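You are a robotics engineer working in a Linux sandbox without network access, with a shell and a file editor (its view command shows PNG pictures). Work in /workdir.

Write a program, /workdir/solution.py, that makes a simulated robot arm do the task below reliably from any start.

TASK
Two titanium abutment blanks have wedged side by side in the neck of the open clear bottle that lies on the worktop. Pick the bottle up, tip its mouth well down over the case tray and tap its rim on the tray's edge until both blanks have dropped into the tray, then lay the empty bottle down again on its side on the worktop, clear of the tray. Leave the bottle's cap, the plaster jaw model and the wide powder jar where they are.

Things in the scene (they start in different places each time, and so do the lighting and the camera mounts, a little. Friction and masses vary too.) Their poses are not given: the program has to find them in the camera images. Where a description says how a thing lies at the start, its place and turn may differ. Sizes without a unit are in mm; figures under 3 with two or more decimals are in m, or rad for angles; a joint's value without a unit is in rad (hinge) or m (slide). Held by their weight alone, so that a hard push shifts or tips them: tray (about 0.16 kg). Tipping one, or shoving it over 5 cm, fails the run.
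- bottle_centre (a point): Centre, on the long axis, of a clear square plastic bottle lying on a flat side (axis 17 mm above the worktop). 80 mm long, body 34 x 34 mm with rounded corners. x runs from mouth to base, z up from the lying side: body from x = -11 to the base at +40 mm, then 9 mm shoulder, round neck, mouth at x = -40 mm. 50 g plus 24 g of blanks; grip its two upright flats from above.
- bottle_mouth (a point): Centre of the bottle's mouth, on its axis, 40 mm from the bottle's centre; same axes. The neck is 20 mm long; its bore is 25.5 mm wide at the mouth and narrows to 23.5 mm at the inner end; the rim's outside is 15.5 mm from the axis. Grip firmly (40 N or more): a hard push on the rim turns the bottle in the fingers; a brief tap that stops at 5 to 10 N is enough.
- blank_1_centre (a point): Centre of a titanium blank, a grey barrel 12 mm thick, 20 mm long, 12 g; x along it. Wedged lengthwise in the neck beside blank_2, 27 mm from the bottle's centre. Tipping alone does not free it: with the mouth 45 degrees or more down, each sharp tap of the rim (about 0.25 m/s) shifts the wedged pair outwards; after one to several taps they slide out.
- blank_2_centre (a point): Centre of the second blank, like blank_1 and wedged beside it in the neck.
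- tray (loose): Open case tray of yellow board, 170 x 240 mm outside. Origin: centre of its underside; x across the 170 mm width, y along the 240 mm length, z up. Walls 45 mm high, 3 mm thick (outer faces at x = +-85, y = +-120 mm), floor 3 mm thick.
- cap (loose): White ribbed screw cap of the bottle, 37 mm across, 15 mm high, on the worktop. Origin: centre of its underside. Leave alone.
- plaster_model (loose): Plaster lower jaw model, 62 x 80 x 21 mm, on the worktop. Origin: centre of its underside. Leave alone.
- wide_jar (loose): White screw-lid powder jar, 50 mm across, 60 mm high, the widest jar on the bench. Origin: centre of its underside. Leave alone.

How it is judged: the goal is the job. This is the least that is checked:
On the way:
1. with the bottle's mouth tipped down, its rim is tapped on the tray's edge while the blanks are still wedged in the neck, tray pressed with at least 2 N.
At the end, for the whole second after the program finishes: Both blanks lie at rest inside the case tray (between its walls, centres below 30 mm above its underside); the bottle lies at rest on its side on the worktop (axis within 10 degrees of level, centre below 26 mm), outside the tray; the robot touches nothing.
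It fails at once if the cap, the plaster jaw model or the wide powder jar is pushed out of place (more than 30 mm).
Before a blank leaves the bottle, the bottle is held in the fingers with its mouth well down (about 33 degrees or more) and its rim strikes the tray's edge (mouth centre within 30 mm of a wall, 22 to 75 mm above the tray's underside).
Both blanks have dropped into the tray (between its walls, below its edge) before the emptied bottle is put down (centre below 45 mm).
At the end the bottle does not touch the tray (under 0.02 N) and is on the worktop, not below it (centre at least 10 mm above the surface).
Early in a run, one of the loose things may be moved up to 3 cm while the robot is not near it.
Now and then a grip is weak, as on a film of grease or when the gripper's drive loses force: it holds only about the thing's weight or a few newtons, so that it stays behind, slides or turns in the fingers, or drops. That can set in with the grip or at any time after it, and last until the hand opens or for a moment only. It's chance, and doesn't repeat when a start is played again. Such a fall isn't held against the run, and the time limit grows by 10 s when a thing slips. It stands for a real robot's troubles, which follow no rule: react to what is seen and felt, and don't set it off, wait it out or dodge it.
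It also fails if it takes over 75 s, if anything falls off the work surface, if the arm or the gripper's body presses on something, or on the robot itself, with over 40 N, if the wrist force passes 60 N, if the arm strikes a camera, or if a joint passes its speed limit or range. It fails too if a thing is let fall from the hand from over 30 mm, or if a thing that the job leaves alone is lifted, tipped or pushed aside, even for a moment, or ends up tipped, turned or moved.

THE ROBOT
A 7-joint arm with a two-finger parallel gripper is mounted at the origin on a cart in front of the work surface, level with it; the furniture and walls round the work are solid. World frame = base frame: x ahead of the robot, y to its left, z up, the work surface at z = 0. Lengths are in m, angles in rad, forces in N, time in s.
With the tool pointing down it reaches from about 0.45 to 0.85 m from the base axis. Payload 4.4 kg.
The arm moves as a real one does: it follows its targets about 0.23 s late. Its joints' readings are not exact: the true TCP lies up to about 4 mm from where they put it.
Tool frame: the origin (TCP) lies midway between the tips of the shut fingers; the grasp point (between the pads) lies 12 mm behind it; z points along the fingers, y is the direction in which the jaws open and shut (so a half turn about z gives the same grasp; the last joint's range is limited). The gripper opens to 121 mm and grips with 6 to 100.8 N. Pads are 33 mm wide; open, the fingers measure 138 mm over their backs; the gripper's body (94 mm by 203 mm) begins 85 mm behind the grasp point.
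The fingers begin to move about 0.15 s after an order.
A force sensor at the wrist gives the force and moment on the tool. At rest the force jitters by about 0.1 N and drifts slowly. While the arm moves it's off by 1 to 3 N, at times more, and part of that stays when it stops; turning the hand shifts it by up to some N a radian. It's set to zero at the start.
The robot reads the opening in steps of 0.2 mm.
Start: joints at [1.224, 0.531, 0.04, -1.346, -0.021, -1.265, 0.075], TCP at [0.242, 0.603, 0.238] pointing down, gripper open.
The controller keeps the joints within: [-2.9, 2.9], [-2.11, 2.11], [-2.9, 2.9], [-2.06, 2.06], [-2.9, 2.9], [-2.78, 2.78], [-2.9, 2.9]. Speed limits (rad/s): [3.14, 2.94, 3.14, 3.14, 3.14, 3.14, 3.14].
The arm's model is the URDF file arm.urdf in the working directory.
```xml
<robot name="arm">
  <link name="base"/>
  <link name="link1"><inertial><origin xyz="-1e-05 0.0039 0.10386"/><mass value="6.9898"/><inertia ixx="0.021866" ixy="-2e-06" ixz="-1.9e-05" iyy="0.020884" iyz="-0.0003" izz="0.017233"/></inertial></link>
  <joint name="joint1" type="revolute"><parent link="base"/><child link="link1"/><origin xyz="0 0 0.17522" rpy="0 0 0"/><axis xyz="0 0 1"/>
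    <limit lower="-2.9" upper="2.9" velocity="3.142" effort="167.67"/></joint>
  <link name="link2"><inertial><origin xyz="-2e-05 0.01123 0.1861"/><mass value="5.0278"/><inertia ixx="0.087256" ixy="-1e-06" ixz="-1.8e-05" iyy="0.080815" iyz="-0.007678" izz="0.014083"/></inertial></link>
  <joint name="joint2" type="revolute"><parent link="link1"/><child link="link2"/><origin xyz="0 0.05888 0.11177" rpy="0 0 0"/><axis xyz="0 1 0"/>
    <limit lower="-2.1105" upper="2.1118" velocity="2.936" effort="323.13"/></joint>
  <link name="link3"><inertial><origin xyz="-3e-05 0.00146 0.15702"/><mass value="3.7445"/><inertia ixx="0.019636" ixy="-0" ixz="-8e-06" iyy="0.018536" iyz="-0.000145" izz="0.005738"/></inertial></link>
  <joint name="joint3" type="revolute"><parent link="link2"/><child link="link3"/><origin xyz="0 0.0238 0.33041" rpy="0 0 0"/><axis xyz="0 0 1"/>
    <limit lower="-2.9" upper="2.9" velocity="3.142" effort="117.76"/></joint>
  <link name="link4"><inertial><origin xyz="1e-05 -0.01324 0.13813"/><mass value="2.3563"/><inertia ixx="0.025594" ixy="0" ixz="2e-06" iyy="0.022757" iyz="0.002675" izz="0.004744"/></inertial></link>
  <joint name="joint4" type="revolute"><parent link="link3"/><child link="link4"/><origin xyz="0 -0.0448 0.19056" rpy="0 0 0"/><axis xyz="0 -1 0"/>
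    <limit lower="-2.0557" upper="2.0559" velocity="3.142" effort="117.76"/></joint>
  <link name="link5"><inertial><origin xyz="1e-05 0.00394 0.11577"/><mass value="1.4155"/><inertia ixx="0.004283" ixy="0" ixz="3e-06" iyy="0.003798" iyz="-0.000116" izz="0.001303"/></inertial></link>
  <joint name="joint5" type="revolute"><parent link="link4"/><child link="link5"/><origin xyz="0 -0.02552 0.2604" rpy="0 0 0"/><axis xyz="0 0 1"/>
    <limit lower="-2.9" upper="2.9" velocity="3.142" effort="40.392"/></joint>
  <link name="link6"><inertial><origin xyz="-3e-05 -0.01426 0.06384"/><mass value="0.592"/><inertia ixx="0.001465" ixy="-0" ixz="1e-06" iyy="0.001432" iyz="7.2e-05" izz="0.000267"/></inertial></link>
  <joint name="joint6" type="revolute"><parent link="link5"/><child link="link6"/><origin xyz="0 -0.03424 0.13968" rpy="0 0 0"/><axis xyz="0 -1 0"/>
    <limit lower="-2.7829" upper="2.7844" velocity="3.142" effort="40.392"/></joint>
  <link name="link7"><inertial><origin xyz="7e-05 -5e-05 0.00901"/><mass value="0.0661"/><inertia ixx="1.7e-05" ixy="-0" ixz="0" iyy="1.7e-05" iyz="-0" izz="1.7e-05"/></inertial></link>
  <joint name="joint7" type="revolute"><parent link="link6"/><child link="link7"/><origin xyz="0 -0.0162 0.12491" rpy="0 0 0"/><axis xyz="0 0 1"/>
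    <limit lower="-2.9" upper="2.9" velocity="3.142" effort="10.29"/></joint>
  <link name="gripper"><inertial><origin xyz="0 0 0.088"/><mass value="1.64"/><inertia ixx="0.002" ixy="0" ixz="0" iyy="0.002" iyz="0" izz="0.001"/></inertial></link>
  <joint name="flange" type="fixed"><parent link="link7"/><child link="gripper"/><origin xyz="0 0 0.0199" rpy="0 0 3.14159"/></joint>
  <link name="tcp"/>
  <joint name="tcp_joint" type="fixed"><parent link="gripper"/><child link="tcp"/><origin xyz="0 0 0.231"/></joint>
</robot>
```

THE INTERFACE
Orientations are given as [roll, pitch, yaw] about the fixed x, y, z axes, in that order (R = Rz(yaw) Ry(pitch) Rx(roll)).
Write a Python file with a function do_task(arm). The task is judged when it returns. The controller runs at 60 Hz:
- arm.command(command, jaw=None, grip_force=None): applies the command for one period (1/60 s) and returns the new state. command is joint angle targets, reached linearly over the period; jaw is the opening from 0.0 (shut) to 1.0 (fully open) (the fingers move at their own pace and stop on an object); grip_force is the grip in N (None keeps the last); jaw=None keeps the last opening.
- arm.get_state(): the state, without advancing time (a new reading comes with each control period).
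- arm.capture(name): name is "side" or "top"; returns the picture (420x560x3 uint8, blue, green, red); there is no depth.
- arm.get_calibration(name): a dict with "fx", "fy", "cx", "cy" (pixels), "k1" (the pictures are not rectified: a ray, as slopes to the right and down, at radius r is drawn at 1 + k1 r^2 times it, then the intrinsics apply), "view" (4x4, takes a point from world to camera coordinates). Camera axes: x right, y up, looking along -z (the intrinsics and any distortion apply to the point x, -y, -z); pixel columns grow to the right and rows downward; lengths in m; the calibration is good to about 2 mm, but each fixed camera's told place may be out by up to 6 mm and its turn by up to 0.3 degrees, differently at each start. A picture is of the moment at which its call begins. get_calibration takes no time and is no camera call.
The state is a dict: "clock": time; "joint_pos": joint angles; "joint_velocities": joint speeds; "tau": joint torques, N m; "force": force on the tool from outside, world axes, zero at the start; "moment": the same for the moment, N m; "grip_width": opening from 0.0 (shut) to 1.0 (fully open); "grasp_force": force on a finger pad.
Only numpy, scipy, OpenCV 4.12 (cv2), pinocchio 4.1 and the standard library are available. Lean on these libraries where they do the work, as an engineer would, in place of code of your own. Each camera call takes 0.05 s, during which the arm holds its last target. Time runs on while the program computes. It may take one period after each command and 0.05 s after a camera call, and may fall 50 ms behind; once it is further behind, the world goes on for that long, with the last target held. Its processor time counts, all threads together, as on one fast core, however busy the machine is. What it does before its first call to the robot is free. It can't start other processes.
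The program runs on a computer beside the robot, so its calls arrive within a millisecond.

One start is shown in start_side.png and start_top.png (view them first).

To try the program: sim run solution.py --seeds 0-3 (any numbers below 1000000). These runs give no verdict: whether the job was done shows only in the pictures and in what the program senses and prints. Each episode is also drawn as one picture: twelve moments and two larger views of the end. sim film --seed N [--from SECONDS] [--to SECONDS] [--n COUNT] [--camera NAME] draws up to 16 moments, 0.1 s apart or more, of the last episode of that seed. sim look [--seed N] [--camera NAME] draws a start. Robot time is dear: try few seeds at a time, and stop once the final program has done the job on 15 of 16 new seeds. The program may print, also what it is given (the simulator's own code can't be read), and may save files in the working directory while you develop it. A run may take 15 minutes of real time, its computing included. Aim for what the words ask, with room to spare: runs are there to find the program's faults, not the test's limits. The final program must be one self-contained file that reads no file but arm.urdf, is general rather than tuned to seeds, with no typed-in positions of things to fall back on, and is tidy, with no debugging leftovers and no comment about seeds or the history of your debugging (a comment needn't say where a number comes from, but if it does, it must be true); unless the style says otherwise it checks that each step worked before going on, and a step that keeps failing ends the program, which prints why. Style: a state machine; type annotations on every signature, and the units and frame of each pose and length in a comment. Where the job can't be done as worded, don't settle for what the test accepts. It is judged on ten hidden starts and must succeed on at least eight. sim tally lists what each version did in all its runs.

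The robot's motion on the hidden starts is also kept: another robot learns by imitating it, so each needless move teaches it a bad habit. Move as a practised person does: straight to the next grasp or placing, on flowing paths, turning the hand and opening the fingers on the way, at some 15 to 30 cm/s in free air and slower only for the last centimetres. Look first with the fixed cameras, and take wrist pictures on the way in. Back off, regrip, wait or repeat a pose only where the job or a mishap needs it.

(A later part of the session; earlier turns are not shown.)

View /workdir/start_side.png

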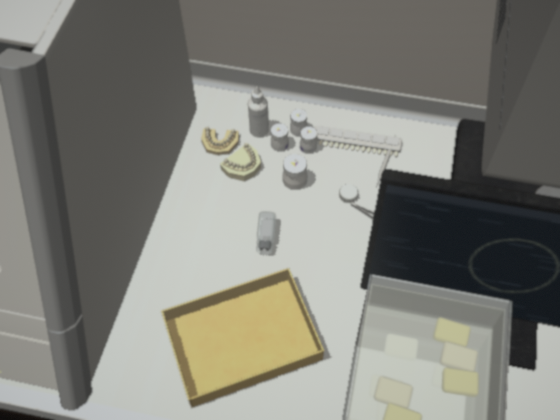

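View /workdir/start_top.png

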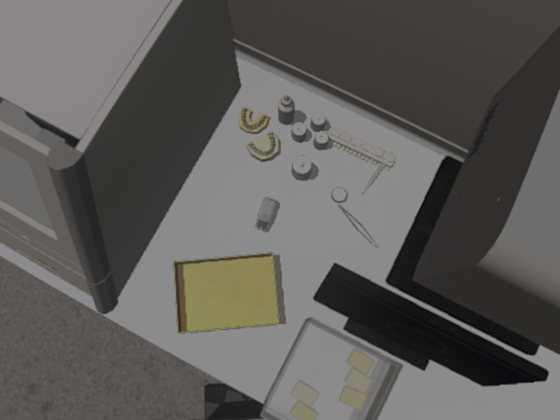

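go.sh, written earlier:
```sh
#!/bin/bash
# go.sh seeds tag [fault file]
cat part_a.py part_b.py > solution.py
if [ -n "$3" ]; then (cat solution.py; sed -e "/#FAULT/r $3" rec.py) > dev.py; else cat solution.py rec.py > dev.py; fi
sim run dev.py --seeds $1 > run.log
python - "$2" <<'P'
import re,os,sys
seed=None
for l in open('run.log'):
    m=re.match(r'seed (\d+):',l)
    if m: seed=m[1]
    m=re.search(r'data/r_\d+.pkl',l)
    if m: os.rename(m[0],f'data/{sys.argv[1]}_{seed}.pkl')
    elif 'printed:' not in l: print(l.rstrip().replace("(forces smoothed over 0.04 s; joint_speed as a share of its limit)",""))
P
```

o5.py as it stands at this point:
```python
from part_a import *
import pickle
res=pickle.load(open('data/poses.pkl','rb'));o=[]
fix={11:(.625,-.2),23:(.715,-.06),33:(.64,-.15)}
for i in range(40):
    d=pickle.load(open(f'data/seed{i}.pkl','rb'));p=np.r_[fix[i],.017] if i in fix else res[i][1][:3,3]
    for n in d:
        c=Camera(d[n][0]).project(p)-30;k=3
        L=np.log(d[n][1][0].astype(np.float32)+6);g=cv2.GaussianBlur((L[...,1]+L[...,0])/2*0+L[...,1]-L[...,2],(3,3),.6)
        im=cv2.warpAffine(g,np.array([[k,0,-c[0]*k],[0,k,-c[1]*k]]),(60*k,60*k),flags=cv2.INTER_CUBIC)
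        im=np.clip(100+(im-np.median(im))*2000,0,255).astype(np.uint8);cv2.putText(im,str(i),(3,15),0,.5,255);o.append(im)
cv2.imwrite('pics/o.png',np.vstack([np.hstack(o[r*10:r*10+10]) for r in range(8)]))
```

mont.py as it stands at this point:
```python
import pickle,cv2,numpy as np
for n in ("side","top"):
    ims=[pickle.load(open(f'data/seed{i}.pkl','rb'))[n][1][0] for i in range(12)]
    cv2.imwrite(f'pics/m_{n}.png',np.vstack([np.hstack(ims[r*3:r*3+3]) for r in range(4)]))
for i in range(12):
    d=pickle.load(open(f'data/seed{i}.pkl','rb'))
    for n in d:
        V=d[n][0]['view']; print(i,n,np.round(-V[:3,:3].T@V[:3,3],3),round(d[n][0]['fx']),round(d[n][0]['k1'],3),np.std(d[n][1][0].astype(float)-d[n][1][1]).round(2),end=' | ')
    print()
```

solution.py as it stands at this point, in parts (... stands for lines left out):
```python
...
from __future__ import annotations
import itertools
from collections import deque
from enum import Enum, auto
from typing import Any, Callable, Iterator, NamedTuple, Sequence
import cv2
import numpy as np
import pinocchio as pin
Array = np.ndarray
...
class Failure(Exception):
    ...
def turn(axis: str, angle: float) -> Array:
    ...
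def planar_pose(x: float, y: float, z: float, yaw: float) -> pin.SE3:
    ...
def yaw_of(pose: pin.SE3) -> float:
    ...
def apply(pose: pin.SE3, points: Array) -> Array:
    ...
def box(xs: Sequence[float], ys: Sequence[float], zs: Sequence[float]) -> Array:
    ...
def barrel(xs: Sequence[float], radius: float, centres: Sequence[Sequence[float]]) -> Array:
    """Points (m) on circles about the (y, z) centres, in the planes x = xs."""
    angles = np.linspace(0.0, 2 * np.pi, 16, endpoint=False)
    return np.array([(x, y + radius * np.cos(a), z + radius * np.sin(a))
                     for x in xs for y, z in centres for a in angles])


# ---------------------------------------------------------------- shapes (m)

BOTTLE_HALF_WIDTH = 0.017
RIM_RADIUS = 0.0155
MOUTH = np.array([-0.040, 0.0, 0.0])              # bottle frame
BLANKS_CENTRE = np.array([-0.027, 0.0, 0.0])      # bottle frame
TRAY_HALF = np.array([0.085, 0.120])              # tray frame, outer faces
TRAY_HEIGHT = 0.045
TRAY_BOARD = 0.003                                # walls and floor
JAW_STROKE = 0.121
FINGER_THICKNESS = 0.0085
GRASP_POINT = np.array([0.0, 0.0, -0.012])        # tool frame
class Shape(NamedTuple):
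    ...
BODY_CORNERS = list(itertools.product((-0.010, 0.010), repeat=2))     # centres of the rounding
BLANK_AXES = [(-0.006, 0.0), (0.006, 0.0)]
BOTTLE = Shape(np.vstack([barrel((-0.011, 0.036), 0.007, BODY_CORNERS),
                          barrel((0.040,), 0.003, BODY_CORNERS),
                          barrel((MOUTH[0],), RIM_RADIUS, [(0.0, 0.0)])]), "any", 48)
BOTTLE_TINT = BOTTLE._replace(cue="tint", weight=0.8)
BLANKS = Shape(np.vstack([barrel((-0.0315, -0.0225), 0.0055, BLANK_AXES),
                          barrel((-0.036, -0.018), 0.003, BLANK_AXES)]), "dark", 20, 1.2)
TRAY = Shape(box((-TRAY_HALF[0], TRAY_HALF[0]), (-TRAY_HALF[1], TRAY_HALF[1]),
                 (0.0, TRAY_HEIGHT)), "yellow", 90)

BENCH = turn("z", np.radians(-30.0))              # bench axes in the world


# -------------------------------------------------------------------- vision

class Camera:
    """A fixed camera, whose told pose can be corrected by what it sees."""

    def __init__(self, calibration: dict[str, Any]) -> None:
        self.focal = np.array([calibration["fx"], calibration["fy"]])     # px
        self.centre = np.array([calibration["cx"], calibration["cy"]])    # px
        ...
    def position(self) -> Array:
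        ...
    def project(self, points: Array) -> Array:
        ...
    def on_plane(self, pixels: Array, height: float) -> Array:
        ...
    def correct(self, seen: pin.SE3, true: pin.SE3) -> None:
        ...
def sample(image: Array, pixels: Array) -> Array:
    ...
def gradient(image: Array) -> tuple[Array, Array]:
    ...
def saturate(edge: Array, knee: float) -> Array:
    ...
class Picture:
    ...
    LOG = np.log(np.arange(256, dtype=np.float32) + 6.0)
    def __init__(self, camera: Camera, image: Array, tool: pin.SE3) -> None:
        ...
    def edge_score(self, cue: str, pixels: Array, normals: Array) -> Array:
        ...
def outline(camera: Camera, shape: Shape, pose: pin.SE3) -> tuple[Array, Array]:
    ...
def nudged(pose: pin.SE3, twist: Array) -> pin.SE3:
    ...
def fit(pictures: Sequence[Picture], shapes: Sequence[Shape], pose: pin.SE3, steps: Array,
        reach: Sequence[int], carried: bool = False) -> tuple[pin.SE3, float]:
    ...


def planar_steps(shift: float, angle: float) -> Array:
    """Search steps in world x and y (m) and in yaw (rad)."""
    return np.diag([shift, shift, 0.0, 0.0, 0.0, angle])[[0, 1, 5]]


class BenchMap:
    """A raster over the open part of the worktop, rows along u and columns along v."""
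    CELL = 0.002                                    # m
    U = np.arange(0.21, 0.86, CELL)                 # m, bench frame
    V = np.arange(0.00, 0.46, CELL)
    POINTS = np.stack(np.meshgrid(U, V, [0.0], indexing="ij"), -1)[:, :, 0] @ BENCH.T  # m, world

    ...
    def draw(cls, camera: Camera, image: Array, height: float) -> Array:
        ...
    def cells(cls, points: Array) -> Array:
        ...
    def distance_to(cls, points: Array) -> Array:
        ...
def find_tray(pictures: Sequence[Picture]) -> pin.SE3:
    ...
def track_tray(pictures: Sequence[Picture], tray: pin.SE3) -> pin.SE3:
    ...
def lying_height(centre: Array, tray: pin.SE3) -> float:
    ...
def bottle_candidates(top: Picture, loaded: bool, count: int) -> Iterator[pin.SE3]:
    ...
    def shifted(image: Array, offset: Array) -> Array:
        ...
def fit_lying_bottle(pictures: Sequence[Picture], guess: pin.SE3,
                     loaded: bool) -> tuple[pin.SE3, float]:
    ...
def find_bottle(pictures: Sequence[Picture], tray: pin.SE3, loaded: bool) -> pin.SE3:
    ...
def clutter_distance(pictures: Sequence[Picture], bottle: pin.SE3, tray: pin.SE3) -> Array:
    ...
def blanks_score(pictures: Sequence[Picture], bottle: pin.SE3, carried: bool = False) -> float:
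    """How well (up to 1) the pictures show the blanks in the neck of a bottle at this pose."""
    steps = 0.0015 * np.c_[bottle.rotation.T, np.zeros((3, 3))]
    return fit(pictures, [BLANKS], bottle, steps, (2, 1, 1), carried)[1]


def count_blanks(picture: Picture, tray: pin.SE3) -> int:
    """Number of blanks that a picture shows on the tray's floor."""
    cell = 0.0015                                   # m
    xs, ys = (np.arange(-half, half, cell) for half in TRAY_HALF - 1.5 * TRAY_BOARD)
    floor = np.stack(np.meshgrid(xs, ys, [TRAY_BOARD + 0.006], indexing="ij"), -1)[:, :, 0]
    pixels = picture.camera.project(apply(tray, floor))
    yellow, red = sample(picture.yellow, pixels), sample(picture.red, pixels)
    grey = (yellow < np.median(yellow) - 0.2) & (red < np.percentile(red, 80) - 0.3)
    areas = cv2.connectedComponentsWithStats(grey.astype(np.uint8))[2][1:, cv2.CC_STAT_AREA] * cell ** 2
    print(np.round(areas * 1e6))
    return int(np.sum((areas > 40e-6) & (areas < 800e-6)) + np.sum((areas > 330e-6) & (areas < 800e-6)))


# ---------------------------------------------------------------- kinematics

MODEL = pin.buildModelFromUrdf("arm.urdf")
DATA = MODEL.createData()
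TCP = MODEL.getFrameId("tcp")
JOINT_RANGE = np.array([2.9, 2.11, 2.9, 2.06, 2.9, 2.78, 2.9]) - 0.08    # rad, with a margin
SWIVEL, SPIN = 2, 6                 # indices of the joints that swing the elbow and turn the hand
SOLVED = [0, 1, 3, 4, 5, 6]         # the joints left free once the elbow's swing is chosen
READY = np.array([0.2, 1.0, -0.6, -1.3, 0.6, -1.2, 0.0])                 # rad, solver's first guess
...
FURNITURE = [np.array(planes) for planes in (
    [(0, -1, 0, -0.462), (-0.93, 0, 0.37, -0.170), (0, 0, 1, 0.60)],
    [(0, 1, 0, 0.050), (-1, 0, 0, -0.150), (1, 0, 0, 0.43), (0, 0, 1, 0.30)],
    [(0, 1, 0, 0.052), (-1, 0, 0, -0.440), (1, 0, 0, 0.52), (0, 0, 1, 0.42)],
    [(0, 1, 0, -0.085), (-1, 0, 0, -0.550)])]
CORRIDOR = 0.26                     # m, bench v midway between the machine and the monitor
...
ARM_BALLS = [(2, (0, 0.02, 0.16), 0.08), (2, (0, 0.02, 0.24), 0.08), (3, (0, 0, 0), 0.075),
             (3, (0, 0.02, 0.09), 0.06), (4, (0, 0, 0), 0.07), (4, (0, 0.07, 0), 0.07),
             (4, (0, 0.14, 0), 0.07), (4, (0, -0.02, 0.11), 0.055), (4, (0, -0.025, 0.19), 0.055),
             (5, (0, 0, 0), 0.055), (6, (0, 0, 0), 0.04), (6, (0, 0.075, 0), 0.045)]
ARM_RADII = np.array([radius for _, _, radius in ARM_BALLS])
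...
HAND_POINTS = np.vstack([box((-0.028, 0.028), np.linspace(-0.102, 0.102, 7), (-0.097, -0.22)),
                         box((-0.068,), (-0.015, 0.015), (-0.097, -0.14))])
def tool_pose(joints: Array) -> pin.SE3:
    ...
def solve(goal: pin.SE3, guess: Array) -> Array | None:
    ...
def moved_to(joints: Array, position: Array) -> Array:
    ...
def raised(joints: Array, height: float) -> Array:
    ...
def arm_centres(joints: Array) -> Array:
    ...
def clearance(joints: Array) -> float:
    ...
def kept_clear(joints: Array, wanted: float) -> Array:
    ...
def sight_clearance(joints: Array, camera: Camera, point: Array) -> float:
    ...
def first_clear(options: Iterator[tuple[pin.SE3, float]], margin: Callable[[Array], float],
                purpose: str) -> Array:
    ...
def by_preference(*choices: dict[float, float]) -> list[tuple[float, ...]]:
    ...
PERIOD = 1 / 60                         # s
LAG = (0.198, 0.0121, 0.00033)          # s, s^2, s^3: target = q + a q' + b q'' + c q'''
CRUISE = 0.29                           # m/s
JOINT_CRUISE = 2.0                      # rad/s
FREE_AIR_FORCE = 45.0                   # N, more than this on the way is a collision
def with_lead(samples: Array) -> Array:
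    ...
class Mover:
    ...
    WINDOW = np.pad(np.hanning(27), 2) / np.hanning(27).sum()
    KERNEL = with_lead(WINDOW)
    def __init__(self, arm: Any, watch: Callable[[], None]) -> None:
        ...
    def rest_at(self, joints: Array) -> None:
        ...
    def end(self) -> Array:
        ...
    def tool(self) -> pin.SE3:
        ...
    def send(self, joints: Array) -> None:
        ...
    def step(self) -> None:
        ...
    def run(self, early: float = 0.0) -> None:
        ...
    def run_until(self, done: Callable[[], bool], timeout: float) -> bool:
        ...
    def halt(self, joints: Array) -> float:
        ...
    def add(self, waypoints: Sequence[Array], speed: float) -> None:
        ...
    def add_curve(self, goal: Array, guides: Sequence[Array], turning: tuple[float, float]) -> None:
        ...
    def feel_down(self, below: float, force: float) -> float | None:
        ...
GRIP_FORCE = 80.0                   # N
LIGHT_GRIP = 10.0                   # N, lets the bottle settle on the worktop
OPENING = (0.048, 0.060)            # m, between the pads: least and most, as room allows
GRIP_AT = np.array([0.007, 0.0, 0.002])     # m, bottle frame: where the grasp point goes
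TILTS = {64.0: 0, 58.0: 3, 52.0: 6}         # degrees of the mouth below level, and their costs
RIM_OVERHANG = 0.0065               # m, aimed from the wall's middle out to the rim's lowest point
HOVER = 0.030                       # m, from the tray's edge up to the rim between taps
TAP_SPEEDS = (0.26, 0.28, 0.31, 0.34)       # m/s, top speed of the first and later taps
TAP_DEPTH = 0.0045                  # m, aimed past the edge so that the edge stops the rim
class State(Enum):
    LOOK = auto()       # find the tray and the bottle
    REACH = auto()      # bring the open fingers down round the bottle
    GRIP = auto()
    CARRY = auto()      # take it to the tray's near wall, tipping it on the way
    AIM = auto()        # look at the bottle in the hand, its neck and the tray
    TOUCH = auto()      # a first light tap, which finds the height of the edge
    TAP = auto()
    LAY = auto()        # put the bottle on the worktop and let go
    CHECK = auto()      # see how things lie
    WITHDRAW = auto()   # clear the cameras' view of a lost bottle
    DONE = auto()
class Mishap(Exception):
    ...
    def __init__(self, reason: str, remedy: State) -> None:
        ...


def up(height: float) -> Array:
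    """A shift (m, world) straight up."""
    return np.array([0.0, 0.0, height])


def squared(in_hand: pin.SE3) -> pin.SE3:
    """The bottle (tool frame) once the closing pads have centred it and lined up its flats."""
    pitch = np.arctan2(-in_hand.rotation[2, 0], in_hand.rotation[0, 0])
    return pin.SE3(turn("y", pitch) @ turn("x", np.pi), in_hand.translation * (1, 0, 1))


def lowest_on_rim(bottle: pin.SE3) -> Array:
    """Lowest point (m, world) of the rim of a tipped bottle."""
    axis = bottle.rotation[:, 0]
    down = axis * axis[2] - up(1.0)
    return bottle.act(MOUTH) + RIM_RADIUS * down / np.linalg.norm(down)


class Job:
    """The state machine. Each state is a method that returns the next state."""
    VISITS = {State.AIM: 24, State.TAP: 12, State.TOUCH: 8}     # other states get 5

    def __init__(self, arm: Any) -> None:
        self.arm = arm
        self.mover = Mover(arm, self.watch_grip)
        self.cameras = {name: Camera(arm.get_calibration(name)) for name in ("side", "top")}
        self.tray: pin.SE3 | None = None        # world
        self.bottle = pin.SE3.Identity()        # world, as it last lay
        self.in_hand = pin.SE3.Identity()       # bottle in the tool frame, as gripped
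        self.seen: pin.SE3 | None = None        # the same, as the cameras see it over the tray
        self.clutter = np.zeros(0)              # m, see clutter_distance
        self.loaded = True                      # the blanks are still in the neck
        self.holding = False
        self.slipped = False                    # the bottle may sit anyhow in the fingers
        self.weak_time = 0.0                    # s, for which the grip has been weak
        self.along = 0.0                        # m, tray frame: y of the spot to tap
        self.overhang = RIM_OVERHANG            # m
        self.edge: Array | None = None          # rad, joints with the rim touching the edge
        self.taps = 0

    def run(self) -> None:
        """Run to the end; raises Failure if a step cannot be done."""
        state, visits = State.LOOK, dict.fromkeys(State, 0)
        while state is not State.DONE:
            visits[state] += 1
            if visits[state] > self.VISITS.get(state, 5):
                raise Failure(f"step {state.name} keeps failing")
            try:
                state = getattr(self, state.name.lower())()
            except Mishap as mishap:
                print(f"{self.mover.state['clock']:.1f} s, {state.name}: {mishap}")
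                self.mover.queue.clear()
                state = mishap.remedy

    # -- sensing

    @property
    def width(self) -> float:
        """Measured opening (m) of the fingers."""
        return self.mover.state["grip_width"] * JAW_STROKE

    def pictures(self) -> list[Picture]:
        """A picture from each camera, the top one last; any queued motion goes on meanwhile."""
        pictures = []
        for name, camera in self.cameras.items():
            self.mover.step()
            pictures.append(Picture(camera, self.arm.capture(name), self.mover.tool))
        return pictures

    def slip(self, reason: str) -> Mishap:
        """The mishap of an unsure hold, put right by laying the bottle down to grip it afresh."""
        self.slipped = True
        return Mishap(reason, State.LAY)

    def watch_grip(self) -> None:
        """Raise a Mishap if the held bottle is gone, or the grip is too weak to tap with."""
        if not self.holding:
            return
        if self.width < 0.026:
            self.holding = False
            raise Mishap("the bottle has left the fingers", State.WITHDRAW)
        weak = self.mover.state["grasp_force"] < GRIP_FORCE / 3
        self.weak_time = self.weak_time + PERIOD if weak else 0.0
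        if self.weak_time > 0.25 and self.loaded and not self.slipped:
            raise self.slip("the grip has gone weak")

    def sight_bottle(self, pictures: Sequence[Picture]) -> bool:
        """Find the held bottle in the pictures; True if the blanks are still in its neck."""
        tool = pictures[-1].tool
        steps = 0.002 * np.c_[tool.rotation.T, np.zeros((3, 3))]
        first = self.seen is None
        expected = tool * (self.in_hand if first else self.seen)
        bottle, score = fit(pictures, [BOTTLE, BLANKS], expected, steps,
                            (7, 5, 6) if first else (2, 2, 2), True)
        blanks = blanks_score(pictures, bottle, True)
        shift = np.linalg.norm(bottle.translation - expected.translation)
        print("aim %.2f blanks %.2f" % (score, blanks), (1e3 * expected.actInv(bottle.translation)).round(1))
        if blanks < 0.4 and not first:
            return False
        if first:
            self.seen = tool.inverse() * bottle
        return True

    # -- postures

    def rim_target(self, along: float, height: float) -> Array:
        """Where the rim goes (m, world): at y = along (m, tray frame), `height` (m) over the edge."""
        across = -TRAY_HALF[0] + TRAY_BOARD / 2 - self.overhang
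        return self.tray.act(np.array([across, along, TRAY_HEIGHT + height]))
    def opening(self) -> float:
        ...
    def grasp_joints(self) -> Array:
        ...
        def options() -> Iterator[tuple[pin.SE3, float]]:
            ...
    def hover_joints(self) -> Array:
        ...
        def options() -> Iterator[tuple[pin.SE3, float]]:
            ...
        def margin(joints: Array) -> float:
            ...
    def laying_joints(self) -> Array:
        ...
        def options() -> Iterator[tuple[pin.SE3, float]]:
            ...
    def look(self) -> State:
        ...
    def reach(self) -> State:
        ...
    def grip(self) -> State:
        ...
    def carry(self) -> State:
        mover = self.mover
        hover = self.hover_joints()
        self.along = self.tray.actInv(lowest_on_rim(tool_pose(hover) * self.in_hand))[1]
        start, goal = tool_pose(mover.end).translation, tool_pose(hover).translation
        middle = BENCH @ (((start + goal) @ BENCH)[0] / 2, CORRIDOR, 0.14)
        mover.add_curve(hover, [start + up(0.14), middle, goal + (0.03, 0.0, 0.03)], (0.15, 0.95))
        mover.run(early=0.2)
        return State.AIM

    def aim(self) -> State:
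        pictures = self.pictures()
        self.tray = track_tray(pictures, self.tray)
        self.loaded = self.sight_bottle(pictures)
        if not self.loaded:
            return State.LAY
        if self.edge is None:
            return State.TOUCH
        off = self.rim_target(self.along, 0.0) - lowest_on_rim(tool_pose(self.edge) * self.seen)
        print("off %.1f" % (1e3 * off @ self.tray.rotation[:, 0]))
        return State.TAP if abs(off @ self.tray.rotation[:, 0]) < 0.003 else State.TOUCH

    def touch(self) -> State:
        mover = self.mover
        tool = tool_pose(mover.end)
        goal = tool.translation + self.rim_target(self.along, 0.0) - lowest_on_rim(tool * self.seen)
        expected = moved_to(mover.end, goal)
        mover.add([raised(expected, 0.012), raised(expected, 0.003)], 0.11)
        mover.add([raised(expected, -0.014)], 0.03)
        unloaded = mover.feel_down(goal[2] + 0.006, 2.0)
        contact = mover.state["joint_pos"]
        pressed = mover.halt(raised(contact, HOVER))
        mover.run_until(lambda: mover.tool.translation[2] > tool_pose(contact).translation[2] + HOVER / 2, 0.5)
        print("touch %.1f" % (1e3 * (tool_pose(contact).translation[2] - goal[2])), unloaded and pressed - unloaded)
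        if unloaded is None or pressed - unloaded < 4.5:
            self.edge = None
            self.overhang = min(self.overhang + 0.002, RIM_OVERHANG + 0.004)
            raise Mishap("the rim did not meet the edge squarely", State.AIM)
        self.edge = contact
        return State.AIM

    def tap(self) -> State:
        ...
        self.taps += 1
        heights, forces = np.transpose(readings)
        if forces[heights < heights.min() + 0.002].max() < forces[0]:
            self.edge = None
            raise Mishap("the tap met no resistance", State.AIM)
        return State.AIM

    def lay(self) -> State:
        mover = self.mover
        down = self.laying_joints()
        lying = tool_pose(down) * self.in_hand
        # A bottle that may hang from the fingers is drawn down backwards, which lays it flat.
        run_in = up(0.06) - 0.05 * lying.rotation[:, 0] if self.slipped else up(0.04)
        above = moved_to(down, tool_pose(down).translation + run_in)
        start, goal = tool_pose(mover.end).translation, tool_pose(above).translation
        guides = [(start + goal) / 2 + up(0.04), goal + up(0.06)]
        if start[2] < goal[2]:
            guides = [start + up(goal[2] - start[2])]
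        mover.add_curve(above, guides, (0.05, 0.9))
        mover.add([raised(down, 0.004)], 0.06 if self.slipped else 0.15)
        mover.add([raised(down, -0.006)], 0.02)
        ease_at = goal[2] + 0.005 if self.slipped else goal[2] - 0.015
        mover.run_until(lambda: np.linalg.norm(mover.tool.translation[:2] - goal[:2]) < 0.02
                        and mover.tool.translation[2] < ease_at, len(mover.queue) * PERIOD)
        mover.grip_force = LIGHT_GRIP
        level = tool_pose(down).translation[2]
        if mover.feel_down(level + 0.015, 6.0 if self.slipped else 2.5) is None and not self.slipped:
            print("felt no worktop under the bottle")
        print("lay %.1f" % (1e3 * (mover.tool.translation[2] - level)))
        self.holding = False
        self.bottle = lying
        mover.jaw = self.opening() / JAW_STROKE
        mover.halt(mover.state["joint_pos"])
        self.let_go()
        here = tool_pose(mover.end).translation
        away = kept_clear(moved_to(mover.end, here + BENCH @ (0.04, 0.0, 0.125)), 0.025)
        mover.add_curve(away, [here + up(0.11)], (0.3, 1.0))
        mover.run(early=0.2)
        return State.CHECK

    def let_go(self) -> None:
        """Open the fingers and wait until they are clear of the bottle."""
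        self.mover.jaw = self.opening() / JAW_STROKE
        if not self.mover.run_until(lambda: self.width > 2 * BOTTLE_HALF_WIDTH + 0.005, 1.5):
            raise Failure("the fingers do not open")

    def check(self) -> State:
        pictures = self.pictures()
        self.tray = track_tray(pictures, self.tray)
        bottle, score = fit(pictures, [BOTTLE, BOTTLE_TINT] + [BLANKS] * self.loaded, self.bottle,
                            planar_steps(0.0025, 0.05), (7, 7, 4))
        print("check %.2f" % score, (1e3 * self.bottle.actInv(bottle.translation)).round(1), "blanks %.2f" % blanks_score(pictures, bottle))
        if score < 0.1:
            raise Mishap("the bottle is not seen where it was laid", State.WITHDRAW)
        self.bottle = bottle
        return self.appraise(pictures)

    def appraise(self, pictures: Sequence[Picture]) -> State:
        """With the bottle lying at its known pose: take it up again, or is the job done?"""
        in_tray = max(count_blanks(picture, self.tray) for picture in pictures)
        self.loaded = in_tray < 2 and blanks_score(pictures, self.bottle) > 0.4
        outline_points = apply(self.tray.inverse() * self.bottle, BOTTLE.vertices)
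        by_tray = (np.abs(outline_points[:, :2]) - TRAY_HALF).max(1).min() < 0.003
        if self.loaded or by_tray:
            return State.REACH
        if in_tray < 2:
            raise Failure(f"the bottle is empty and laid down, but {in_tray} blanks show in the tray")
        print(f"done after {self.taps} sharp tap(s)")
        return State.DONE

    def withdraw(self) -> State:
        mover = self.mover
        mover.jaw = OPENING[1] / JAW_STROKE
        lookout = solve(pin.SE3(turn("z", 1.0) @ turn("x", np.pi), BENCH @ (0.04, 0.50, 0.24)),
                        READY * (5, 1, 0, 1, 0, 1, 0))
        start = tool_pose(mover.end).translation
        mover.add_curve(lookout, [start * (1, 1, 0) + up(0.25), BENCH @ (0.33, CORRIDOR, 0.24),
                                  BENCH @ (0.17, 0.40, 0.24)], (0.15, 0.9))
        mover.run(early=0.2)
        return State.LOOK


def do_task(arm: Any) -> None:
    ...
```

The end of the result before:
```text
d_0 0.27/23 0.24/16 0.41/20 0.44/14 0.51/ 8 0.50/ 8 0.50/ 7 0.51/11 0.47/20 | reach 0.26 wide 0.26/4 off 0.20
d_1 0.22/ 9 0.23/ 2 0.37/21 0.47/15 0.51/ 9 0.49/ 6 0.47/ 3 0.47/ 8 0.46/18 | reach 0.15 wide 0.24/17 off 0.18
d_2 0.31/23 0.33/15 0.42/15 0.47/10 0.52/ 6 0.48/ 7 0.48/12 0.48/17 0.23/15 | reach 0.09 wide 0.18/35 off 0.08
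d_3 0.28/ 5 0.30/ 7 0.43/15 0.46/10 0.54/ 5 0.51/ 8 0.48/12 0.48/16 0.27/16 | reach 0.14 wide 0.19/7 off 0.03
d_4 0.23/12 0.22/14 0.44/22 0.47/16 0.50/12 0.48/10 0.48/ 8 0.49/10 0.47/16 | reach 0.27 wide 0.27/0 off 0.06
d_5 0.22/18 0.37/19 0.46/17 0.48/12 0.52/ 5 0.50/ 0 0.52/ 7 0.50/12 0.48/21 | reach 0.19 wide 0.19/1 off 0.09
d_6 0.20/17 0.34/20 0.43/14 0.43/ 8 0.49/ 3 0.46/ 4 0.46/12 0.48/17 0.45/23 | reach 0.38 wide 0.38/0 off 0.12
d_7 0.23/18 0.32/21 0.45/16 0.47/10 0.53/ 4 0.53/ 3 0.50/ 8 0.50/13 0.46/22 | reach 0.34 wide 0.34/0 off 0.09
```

```bash
cd /workdir; python - <<'E'
s=open('part_b.py').read()
i=s.index("    grey = (yellow <");j=s.index("\n\n# ----------------------------------------------------------------"+" kinematics")
s=s[:i]+'''    _, labels, stats, _ = cv2.connectedComponentsWithStats(
        (yellow < np.percentile(yellow, 70) - 0.22).astype(np.uint8))
    count = 0
    for label, (_, _, width, height, area) in enumerate(stats * (1, 1, cell, cell, cell ** 2)):
        if label and min(width, height) > 0.008 and max(width, height) < 0.046 and area > 60e-6:
            if np.median(red[labels == label]) < np.percentile(red, 80) - 0.3:
                count += 2 if area > 330e-6 else 1  # two that touch make one large patch
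    return count
'''+s[j:]
i=s.index("    def sight_bottle");j=s.index("    # -- postures")
s=s[:i]+'''    def sight_turned(self, pictures: Sequence[Picture], angle: float) -> tuple[pin.SE3, float]:
        """Pose (tool frame) and score of the loaded bottle, supposing that it has turned between
        the pads by `angle` (rad, mouth down)."""
        tool = pictures[-1].tool
        pivot = pin.SE3(np.eye(3), GRASP_POINT)
        guess = tool * pivot * pin.SE3(turn("y", angle), np.zeros(3)) * pivot.inverse() * self.in_hand
        pose, score = fit(pictures, [BOTTLE, BLANKS], guess, shift_steps(tool, 0.002), (7, 5, 6), True)
        return tool.inverse() * pose, score

    def take_first_sight(self, pictures: Sequence[Picture]) -> None:
        """Learn where the cameras see the held bottle; raise a Mishap if it has slipped."""
        seen, score = self.sight_turned(pictures, 0.0)
        turned = max(self.sight_turned(pictures, angle)[1] for angle in (0.3, 0.7))
        shift = np.linalg.norm(seen.translation - self.in_hand.translation)
        print("first %.2f turned %.2f shift %.1f" % (score, turned, 1e3 * shift))
        if score < 0.36 or turned > score + 0.035 or shift > 0.02:
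            raise self.slip("the bottle has shifted in the fingers")
        self.seen = seen
        self.full_neck = blanks_score(pictures, pictures[-1].tool * seen, True)

    def blanks_in_neck(self, pictures: Sequence[Picture]) -> bool:
        """Whether the blanks show as at first sight; raises a Mishap if the bottle has slipped."""
        tool = pictures[-1].tool
        print("neck %.2f of %.2f" % (blanks_score(pictures, tool * self.seen, True), self.full_neck))
        if blanks_score(pictures, tool * self.seen, True) > 0.78 * self.full_neck:
            return True
        _, score = fit(pictures, [BLANKS], tool * self.seen, shift_steps(tool, 0.003), (7, 1, 7), True)
        print("elsewhere %.2f" % score)
        if score > 0.85 * self.full_neck:
            raise self.slip("the bottle has shifted in the fingers")
        return False

'''+s[j:]
s=s.replace('''    steps = 0.0015 * np.c_[bottle.rotation.T, np.zeros((3, 3))]
    return fit(pictures, [BLANKS], bottle, steps, (2, 1, 1), carried)[1]''','''    return fit(pictures, [BLANKS], bottle, shift_steps(bottle, 0.0008), (3, 1, 1), carried)[1]''')
s=s.replace('''        self.loaded = self.sight_bottle(pictures)
        if not self.loaded:
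            return State.LAY
''','''        if self.seen is None:
            self.take_first_sight(pictures)
        elif not self.blanks_in_neck(pictures):
            self.loaded = False
            return State.LAY
        if self.weak_time > 0.0:
            raise self.slip("the grip is too weak to tap with")
''').replace("self.weak_time > 0.25","self.weak_time > 0.5")
s=s.replace('''        self.clutter = np.zeros(0)''','''        self.full_neck = 0.0                    # blanks_score when it was first seen there
        self.clutter = np.zeros(0)''')
s=s.replace('''        expected = moved_to(mover.end, goal)
''','''        expected = moved_to(mover.end, goal)
        if clearance(expected) < 0.004 or abs(expected[SPIN]) > JOINT_RANGE[SPIN] + 0.05:
            raise Mishap("the tray has moved too far for this posture", State.CARRY)
''')
s=s.replace('''        mover.add_curve(hover, [start + up(0.14), middle,''','''        mover.add_curve(hover, [level_with(start, 0.15), middle,''')
s=s.replace('''def squared(''','''def level_with(point: Array, height: float) -> Array:
    """The point (m, world) over or under the given one at z = height."""
    return np.array([point[0], point[1], height])


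def squared(''').replace("start * (1, 1, 0) + up(0.25)","level_with(start, 0.25)")
i=s.index("    def lay(self)");j=s.index("    def let_go")
s=s[:i]+'''    def lay(self) -> State:
        mover = self.mover
        down = self.laying_joints()
        lying = tool_pose(down) * self.in_hand
        start, end = tool_pose(mover.end).translation, tool_pose(down).translation
        # A bottle that may hang from the fingers is drawn down backwards, which lays it flat.
        run_in = end + up(0.04) - (0.04 * lying.rotation[:, 0] if self.slipped else 0.0)
        if self.tray.actInv(start)[0] < TRAY_HALF[0] + 0.03:
            guides = [level_with(start, 0.135), level_with(run_in, 0.125)]
        else:
            guides = [level_with(start, max(start[2], run_in[2]))]
        mover.add_curve(moved_to(down, run_in), guides, (0.05, 0.9))
        transit = len(mover.queue)
        mover.add([raised(down, 0.003)], 0.06 if self.slipped else 0.15)
        mover.add([raised(down, -0.007)], 0.02)
        mover.run(early=(len(mover.queue) - transit) * PERIOD + 0.3)
        mover.grip_force = LIGHT_GRIP
        if mover.feel_down(end[2] + 0.012, 6.0 if self.slipped else 2.5) is None:
            self.slipped = True                     # it gave way in the fingers; CHECK will tell
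        print("lay %.1f" % (1e3 * (mover.tool.translation[2] - end[2])))
        self.holding, self.bottle = False, lying
        mover.jaw = self.opening() / JAW_STROKE
        mover.halt(mover.state["joint_pos"])
        self.let_go()
        self.lift_clear()
        return State.CHECK

    def let_go(self) -> None:
        """Open the fingers and wait until they are clear of the bottle."""
        self.mover.jaw = self.opening() / JAW_STROKE
        if not self.mover.run_until(lambda: self.width > 2 * BOTTLE_HALF_WIDTH + 0.005, 1.5):
            raise Failure("the fingers do not open")

    def lift_clear(self) -> None:
        """Take the open hand up and out of the cameras' view of the bottle and the tray."""
        tool = tool_pose(self.mover.end)
        upright = pin.SE3(turn("z", yaw_of(tool)) @ turn("x", np.pi),
                          tool.translation + BENCH @ (0.04, 0.0, 0.125))
        away = solve(upright, self.mover.end)
        if away is None:
            raise Failure("the hand cannot be lifted clear")
        self.mover.add_curve(kept_clear(away, 0.025), [tool.translation + up(0.11)], (0.2, 1.0))
        self.mover.run(early=0.2)

'''+s[s.index("    def check(self)"):]
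s=s.replace('''        if in_tray < 2:
            raise Failure(f"the bottle is empty and laid down, but {in_tray} blanks show in the tray")
        print(f"done after {self.taps} sharp tap(s)")
''','''        print(f"bottle empty and laid down after {self.taps} sharp tap(s); "
              f"{in_tray} of the 2 blanks in view in the tray")
''')
s=s.replace("self.loaded = in_tray < 2 and blanks_score(pictures, self.bottle) > 0.4","self.loaded = in_tray == 0 and blanks_score(pictures, self.bottle) > 0.3")
open('part_b.py','w').write(s)
s=open('part_a.py').read()
s=s.replace('''class BenchMap:''','''def shift_steps(frame: pin.SE3, shift: float) -> Array:
    """Search steps (m) along the three axes of a frame."""
    return np.c_[shift * frame.rotation.T, np.zeros((3, 3))]


class BenchMap:''')
open('part_a.py','w').write(s)
E
cat part_a.py part_b.py > solution.py; cat > tt.py <<'E'
import sys
A=sys.argv[1:];__name__='x';exec(open('vw.py').read())
np.set_printoptions(precision=2,suppress=True,linewidth=200)
for f in A:
    r=load(f);Q=r['pics'];t0=pin.SE3(Q[2]['tray'])
    print(f,[(p['step'],*(1e3*t0.actInv(pin.SE3(n['tray']).translation))[:2].round().astype(int).tolist()) for p,n in zip(Q[2::2],Q[4::2])],[count_blanks(Picture(p['cam'],p['im'],p['tool']),pin.SE3(p['tray'])) for p in Q[2:4]+Q[-2:]])
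E
python tt.py d_{0..7}
python - <<'E'
__name__='x';exec(open('/workdir/vw.py').read())
res=pickle.load(open('data/poses.pkl','rb'));o=[];c=[]
for i in range(70):
    d=pickle.load(open(f'data/seed{i}.pkl','rb'));P=[Picture(Camera(d[n][0]),d[n][1][0],pin.SE3.Identity()) for n in('side','top')];t=find_tray(P);b=find_bottle(P,t,True)
    assert np.linalg.norm(b.translation-res[i][1][:3,3])<.006,i
    o.append(blanks_score(P,b));c+=[count_blanks(p,t) for p in P]
print(np.sort(o).round(2),sum(c))
E
```

```text
d_0 [('reach', -1, 1), ('aim', 9, -15), ('aim', 9, -14), ('aim', 9, -15), ('aim', 9, -15)] [0, 0, 2, 2]
d_1 [('reach', 22, -11), ('aim', 23, -11), ('aim', 23, -11), ('aim', 23, -11)] [0, 0, 2, 3]
d_2 [('reach', 11, 14), ('aim', 11, 14), ('aim', 12, 14), ('aim', 12, 14)] [0, 0, 1, 2]
d_3 [('reach', 21, -7), ('aim', 22, -7), ('aim', 22, -7), ('aim', 22, -7), ('aim', 22, -7), ('aim', 22, -7)] [0, 0, 1, 2]
d_4 [('reach', 19, -3), ('aim', 21, -3), ('aim', 21, -2), ('aim', 22, -2)] [0, 0, 1, 0]
d_5 [('reach', -1, 1), ('aim', -27, 6), ('aim', -27, 7), ('aim', -26, 7)] [0, 0, 1, 1]
d_6 [('reach', 24, 3), ('aim', 25, 3), ('aim', 25, 3), ('aim', 25, 2), ('aim', 25, 2)] [0, 1, 2, 2]
d_7 [('reach', -11, -10), ('aim', -11, -10), ('aim', -11, -10), ('aim', -10, -10)] [0, 0, 2, 2]
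[0.49 0.5  0.5  0.52 0.53 0.53 0.53 0.53 0.53 0.54 0.54 0.54 0.54 0.54
 0.54 0.55 0.55 0.55 0.55 0.56 0.56 0.56 0.56 0.56 0.56 0.57 0.57 0.57
 0.57 0.57 0.57 0.57 0.57 0.58 0.58 0.58 0.58 0.58 0.58 0.58 0.58 0.58
 0.58 0.58 0.58 0.59 0.59 0.59 0.59 0.59 0.59 0.59 0.59 0.59 0.6  0.6
 0.6  0.6  0.6  0.61 0.61 0.61 0.61 0.61 0.63 0.63 0.64 0.64 0.65 0.67] 1
```

```bash
cd /workdir && cat part_a.py
```

```bash
cd /workdir && sed -n 1,420p part_b.py
```

```bash
cd /workdir && sed -n '421,$p' part_b.py; cat go.sh rec.py; ls
```

```text
"""Tap two wedged blanks out of a bottle into a tray, then lay the bottle down.

Lengths are in m, angles in rad, forces in N and times in s. Poses are pin.SE3
and, like points, in the world (robot base) frame unless a comment names another:
  tool frame    origin at the TCP, z along the fingers, y across the jaws
  bottle frame  origin at its centre, x from mouth to base, z up when it lies flat
  tray frame    origin under its centre, x across its width, away from the robot
  bench frame   the world turned about z: u into the bench, v along it to the left
"""
from __future__ import annotations

import itertools
from collections import deque
from enum import Enum, auto
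from typing import Any, Callable, Iterator, NamedTuple, Sequence

import cv2
import numpy as np
import pinocchio as pin

Array = np.ndarray
cv2.setNumThreads(1)


class Failure(Exception):
    """A step cannot be done, or keeps failing."""


def turn(axis: str, angle: float) -> Array:
    """Rotation matrix for an angle (rad) about "x", "y" or "z"."""
    return pin.utils.rotate(axis, float(angle))


def planar_pose(x: float, y: float, z: float, yaw: float) -> pin.SE3:
    """Level pose at (x, y, z) (m, world), turned by yaw (rad)."""
    return pin.SE3(turn("z", yaw), np.array([x, y, z], float))


def yaw_of(pose: pin.SE3) -> float:
    """Heading (rad, world) of a pose's x axis."""
    return float(np.arctan2(pose.rotation[1, 0], pose.rotation[0, 0]))


def apply(pose: pin.SE3, points: Array) -> Array:
    """Points (..., 3; m) taken from a pose's own frame to its parent's."""
    return points @ pose.rotation.T + pose.translation


def box(xs: Sequence[float], ys: Sequence[float], zs: Sequence[float]) -> Array:
    """Every combination of the given coordinates (m), as rows."""
    return np.array(list(itertools.product(xs, ys, zs)), float)


def barrel(xs: Sequence[float], radius: float, centres: Sequence[Sequence[float]]) -> Array:
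    """Points (m) on circles about the (y, z) centres, in the planes x = xs."""
    angles = np.linspace(0.0, 2 * np.pi, 16, endpoint=False)
    return np.array([(x, y + radius * np.cos(a), z + radius * np.sin(a))
                     for x in xs for y, z in centres for a in angles])


# ---------------------------------------------------------------- shapes (m)

BOTTLE_HALF_WIDTH = 0.017
RIM_RADIUS = 0.0155
MOUTH = np.array([-0.040, 0.0, 0.0])              # bottle frame
BLANKS_CENTRE = np.array([-0.027, 0.0, 0.0])      # bottle frame
TRAY_HALF = np.array([0.085, 0.120])              # tray frame, outer faces
TRAY_HEIGHT = 0.045
TRAY_BOARD = 0.003                                # walls and floor
JAW_STROKE = 0.121
FINGER_THICKNESS = 0.0085
GRASP_POINT = np.array([0.0, 0.0, -0.012])        # tool frame


class Shape(NamedTuple):
    """A convex solid, and the kind of edge that its outline makes in a picture."""
    vertices: Array     # m, in the frame of the thing it belongs to
    cue: str            # "any" contrast, a change of "tint", or "dark" or "yellow" inside
    samples: int        # points tested along the outline
    weight: float = 1.0


BODY_CORNERS = list(itertools.product((-0.010, 0.010), repeat=2))     # centres of the rounding
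BLANK_AXES = [(-0.006, 0.0), (0.006, 0.0)]
BOTTLE = Shape(np.vstack([barrel((-0.011, 0.036), 0.007, BODY_CORNERS),
                          barrel((0.040,), 0.003, BODY_CORNERS),
                          barrel((MOUTH[0],), RIM_RADIUS, [(0.0, 0.0)])]), "any", 48)
BOTTLE_TINT = BOTTLE._replace(cue="tint", weight=0.8)
BLANKS = Shape(np.vstack([barrel((-0.0315, -0.0225), 0.0055, BLANK_AXES),
                          barrel((-0.036, -0.018), 0.003, BLANK_AXES)]), "dark", 20, 1.2)
TRAY = Shape(box((-TRAY_HALF[0], TRAY_HALF[0]), (-TRAY_HALF[1], TRAY_HALF[1]),
                 (0.0, TRAY_HEIGHT)), "yellow", 90)

BENCH = turn("z", np.radians(-30.0))              # bench axes in the world


# -------------------------------------------------------------------- vision

class Camera:
    """A fixed camera, whose told pose can be corrected by what it sees."""

    def __init__(self, calibration: dict[str, Any]) -> None:
        self.focal = np.array([calibration["fx"], calibration["fy"]])     # px
        self.centre = np.array([calibration["cx"], calibration["cy"]])    # px
        self.k1 = calibration["k1"]
        self.view = np.diag([1.0, -1.0, -1.0, 1.0]) @ calibration["view"]  # world to camera

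    @property
    def position(self) -> Array:
        """Place of the lens (m, world)."""
        return -self.view[:3, :3].T @ self.view[:3, 3]

    def project(self, points: Array) -> Array:
        """Pixels (..., 2) of points (..., 3; m, world)."""
        local = points @ self.view[:3, :3].T + self.view[:3, 3]
        slopes = local[..., :2] / local[..., 2:]
        stretch = 1.0 + self.k1 * (slopes ** 2).sum(-1, keepdims=True)
        return self.centre + self.focal * slopes * stretch

    def on_plane(self, pixels: Array, height: float) -> Array:
        """Points (n, 3; m, world) at z = height that are seen at pixels (n, 2)."""
        matrix = np.array([[self.focal[0], 0, self.centre[0]],
                           [0, self.focal[1], self.centre[1]], [0, 0, 1.0]])
        slopes = cv2.undistortPoints(np.asarray(pixels, float).reshape(-1, 1, 2), matrix,
                                     np.array([self.k1, 0.0, 0.0, 0.0]))[:, 0]
        rays = np.c_[slopes, np.ones(len(slopes))] @ self.view[:3, :3]
        return self.position + rays * (height - self.position[2]) / rays[:, 2:]

    def correct(self, seen: pin.SE3, true: pin.SE3) -> None:
        """Move the camera so that a thing found at `seen` is from now on found at `true`."""
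        self.view = self.view @ (seen * true.inverse()).homogeneous


def sample(image: Array, pixels: Array) -> Array:
    """Values of an image at pixels (rows, columns, 2), interpolated."""
    return cv2.remap(image, np.asarray(pixels, np.float32), None, cv2.INTER_LINEAR,
                     borderMode=cv2.BORDER_REPLICATE)


def gradient(image: Array) -> tuple[Array, Array]:
    """Change per pixel to the right and downward."""
    return (cv2.Sobel(image, cv2.CV_32F, 1, 0, scale=0.125),
            cv2.Sobel(image, cv2.CV_32F, 0, 1, scale=0.125))


def saturate(edge: Array, knee: float) -> Array:
    """Squash edge strengths to -1..1, so that a hard shadow cannot outvote a faint outline."""
    return edge / (np.abs(edge) + knee)


class Picture:
    """One picture, in logarithms so that contrast does not depend on the light."""
    LOG = np.log(np.arange(256, dtype=np.float32) + 6.0)

    def __init__(self, camera: Camera, image: Array, tool: pin.SE3) -> None:
        self.camera = camera
        self.tool = tool        # tool pose (world) when the picture was taken
        blue, green, red = (cv2.GaussianBlur(cv2.LUT(channel, self.LOG), (3, 3), 0.6)
                            for channel in cv2.split(image))
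        self.red = red
        self.yellow = 0.5 * (red + green) - blue
        (rx, ry), (bx, by) = gradient(red), gradient(blue)
        self.edges = {"dark": cv2.merge([rx, ry]),
                      "tint": cv2.merge(gradient(green - red)),
                      "yellow": cv2.merge(gradient(-self.yellow)),
                      "any": cv2.merge([rx * rx + bx * bx, rx * ry + bx * by, ry * ry + by * by])}

    def edge_score(self, cue: str, pixels: Array, normals: Array) -> Array:
        """How well (up to 1) the picture at pixels shows edges with these outward normals."""
        values = sample(self.edges[cue], pixels)
        nx, ny = normals.astype(np.float32).T
        if cue == "tint":
            return (saturate(np.abs(values[..., 0] * nx + values[..., 1] * ny), 0.008)
                    - 0.7 * saturate(np.abs(values[..., 1] * nx - values[..., 0] * ny), 0.008))
        if cue != "any":
            return saturate(values[..., 0] * nx + values[..., 1] * ny, 0.08)
        across = values[..., 0] * nx * nx + values[..., 1] * 2 * nx * ny + values[..., 2] * ny * ny
        along = values[..., 0] + values[..., 2] - across
        return (saturate(np.sqrt(np.abs(across)), 0.04)
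                - 0.7 * saturate(np.sqrt(np.abs(along)), 0.04))


def outline(camera: Camera, shape: Shape, pose: pin.SE3) -> tuple[Array, Array]:
    """Evenly spread points (m, world) on a shape's outline, and its normals in the picture."""
    vertices = apply(pose, shape.vertices)
    pixels = camera.project(vertices)
    hull = cv2.convexHull(pixels.astype(np.float32), returnPoints=False)[:, 0]
    following = np.roll(hull, -1)
    sides = pixels[following] - pixels[hull]
    lengths = np.linalg.norm(sides, axis=1)
    ends = np.cumsum(lengths)
    along = (np.arange(shape.samples) + 0.5) * ends[-1] / shape.samples
    side = np.searchsorted(ends, along)
    back = ((ends[side] - along) / lengths[side])[:, None]
    points = back * vertices[hull[side]] + (1 - back) * vertices[following[side]]
    return points, np.c_[sides[side, 1], -sides[side, 0]] / lengths[side, None]


def nudged(pose: pin.SE3, twist: Array) -> pin.SE3:
    """A pose shifted by twist[:3] (m) and turned on the spot by twist[3:] (rad), world axes."""
    return pin.SE3(pin.exp3(twist[3:]) @ pose.rotation, pose.translation + twist[:3])


def fit(pictures: Sequence[Picture], shapes: Sequence[Shape], pose: pin.SE3, steps: Array,
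        reach: Sequence[int], carried: bool = False) -> tuple[pin.SE3, float]:
    """The pose near `pose` whose outlines match the pictures best, and its score (up to 1).

    A grid of +-reach times each of the steps (twists as in `nudged`) is searched, then ever
    finer grids. A carried thing moves with the tool, and its pose is for the last picture.
    """
    total_weight = len(pictures) * sum(shape.weight for shape in shapes)
    score = 0.0
    for scale in (1.0, 0.5, 0.25, 0.125):
        grid = np.indices([2 * n + 1 for n in reach]).reshape(len(reach), -1).T - reach
        twists = grid @ steps * scale
        scores = np.zeros(len(grid))
        for picture, shape in itertools.product(pictures, shapes):
            then = picture.tool * pictures[-1].tool.inverse() * pose if carried else pose
            points, normals = outline(picture.camera, shape, then)
            arms = points - then.translation
            moves = scale * (steps[:, None, :3] + np.cross(steps[:, None, 3:], arms))
            pixels = picture.camera.project(points)
            flow = picture.camera.project(points + moves) - pixels
            moved = pixels + np.tensordot(grid.astype(np.float32), flow.astype(np.float32), 1)
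            scores += shape.weight * picture.edge_score(shape.cue, moved, normals).mean(1)
        best = int(np.argmax(scores))
        pose, score = nudged(pose, twists[best]), scores[best] / total_weight
        reach = [2 if n and len(reach) < 4 else min(n, 1) for n in reach]
    return pose, float(score)


def planar_steps(shift: float, angle: float) -> Array:
    """Search steps in world x and y (m) and in yaw (rad)."""
    return np.diag([shift, shift, 0.0, 0.0, 0.0, angle])[[0, 1, 5]]


def shift_steps(frame: pin.SE3, shift: float) -> Array:
    """Search steps (m) along the three axes of a frame."""
    return np.c_[shift * frame.rotation.T, np.zeros((3, 3))]


class BenchMap:
    """A raster over the open part of the worktop, rows along u and columns along v."""
    CELL = 0.002                                    # m
    U = np.arange(0.21, 0.86, CELL)                 # m, bench frame
    V = np.arange(0.00, 0.46, CELL)
    POINTS = np.stack(np.meshgrid(U, V, [0.0], indexing="ij"), -1)[:, :, 0] @ BENCH.T  # m, world

    @classmethod
    def draw(cls, camera: Camera, image: Array, height: float) -> Array:
        """An image redrawn on the raster, taking all it shows to be at z = height (m)."""
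        return sample(image, camera.project(cls.POINTS + (0.0, 0.0, height)))

    @classmethod
    def cells(cls, points: Array) -> Array:
        """Raster (column, row) of points (..., 3; m, world)."""
        return ((points @ BENCH)[..., 1::-1] - (cls.V[0], cls.U[0])) / cls.CELL

    @classmethod
    def distance_to(cls, points: Array) -> Array:
        """For each cell, the level distance (m) to the convex hull of points (n, 3; m, world)."""
        outside = np.ones(cls.POINTS.shape[:2], np.uint8)
        cv2.fillConvexPoly(outside, cv2.convexHull(cls.cells(points).round().astype(np.int32)), 0)
        return cv2.distanceTransform(outside, cv2.DIST_L2, 3) * cls.CELL


def find_tray(pictures: Sequence[Picture]) -> pin.SE3:
    """Find the tray, and use it to bring the two cameras into agreement."""
    found = []
    for picture in pictures:
        yellow = BenchMap.draw(picture.camera, picture.yellow, TRAY_HEIGHT / 2)
        mask = (yellow > np.percentile(yellow, 40) + 0.22).astype(np.uint8)
        contours, _ = cv2.findContours(mask, cv2.RETR_EXTERNAL, cv2.CHAIN_APPROX_SIMPLE)
        if not contours:
            raise Failure("no tray in sight")
        cells = cv2.boxPoints(cv2.minAreaRect(max(contours, key=cv2.contourArea)))
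        corners = (cells[:, ::-1] * BenchMap.CELL + (BenchMap.U[0], BenchMap.V[0])) @ BENCH[:2, :2].T
        width = min(corners[1] - corners[0], corners[2] - corners[1], key=np.linalg.norm)
        width *= np.sign(width @ BENCH[:2, 0])
        guess = planar_pose(*corners.mean(0), 0.0, np.arctan2(width[1], width[0]))
        pose, score = fit([picture], [TRAY], guess, planar_steps(0.002, 0.015), (5, 5, 4))
        if score < 0.3:
            raise Failure("the yellow thing in sight does not have the tray's outline")
        found.append(pose)
    tray = pin.SE3.Interpolate(found[0], found[1], 0.5)
    for picture, pose in zip(pictures, found):
        picture.camera.correct(pose, tray)
    return tray


def track_tray(pictures: Sequence[Picture], tray: pin.SE3) -> pin.SE3:
    """The tray's present pose, within some 35 mm and 0.2 rad of its last."""
    near, near_score = fit(pictures, [TRAY], tray, planar_steps(0.001, 0.005), (2, 2, 2))
    far, far_score = fit(pictures, [TRAY._replace(samples=60)], tray,
                         planar_steps(0.005, 0.05), (7, 7, 4))
    return far if far_score > near_score + 0.04 else near


def lying_height(centre: Array, tray: pin.SE3) -> float:
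    """Height (m) of the bottle's axis if it lies flat at `centre` (m, world)."""
    in_tray = np.all(np.abs(tray.actInv(centre)[:2]) < TRAY_HALF)
    return BOTTLE_HALF_WIDTH + (TRAY_BOARD if in_tray else 0.0)


def bottle_candidates(top: Picture, loaded: bool, count: int) -> Iterator[pin.SE3]:
    """Rough poses where the top picture has edges like those of the lying bottle."""
    plane = top.camera.project(BenchMap.POINTS + (0.0, 0.0, BOTTLE_HALF_WIDTH))
    corner = np.floor(plane.min((0, 1))).astype(int)
    width, height = np.ceil(plane.max((0, 1))).astype(int) - corner
    pad = 24                                        # px, more than half a bottle
    pixels = np.dstack(np.meshgrid(np.arange(-pad, width + pad), np.arange(-pad, height + pad)))
    pixels = (pixels + corner).astype(np.float32)
    angles = np.arange(8) * np.pi / 8
    edges = [cv2.dilate(top.edge_score("any", pixels, normal) + top.edge_score("tint", pixels, normal),
                        np.ones((2, 2))) for normal in np.c_[np.cos(angles), np.sin(angles)]]
    red = cv2.medianBlur(sample(top.red, pixels), 5)
    dark = np.minimum(cv2.morphologyEx(red, cv2.MORPH_BLACKHAT, np.ones((11, 11))), 0.3)

    def shifted(image: Array, offset: Array) -> Array:
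        x, y = offset.round().astype(int) + pad
        return image[y:y + height, x:x + width]

    middle = BenchMap.POINTS.mean((0, 1))
    yaws = np.arange(36) * np.pi / 18
    scores = np.zeros((len(yaws), height, width), np.float32)
    for score, yaw in zip(scores, yaws):
        pose = planar_pose(*middle[:2], BOTTLE_HALF_WIDTH, yaw)
        origin = top.camera.project(pose.translation)
        points, normals = outline(top.camera, BOTTLE._replace(samples=32), pose)
        bins = np.round(np.arctan2(normals[:, 1], normals[:, 0]) * 8 / np.pi).astype(int) % 8
        for offset, index in zip(top.camera.project(points) - origin, bins):
            score += shifted(edges[index], offset)
        if loaded:
            score += 1.5 * len(points) * shifted(dark, top.camera.project(pose.act(BLANKS_CENTRE)) - origin)
    best = np.zeros((height, width), np.float32)
    cv2.fillConvexPoly(best, cv2.convexHull((plane[::4, ::4] - corner).reshape(-1, 2).astype(np.int32)), 1)
    best *= scores.max(0)
    for _ in range(count):
        column, row = cv2.minMaxLoc(best)[3]
        centre = top.camera.on_plane(corner + (column, row), BOTTLE_HALF_WIDTH)[0]
        yield planar_pose(*centre, yaws[np.argmax(scores[:, row, column])])
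        cv2.circle(best, (column, row), 6, 0, -1)


def fit_lying_bottle(pictures: Sequence[Picture], guess: pin.SE3,
                     loaded: bool) -> tuple[pin.SE3, float]:
    """Pose and score of a bottle lying within some 8 mm and 0.2 rad of the guess."""
    shapes = [BOTTLE, BOTTLE_TINT] + [BLANKS] * loaded
    return fit(pictures, shapes, guess, planar_steps(0.002, 0.05), (4, 4, 4))
```

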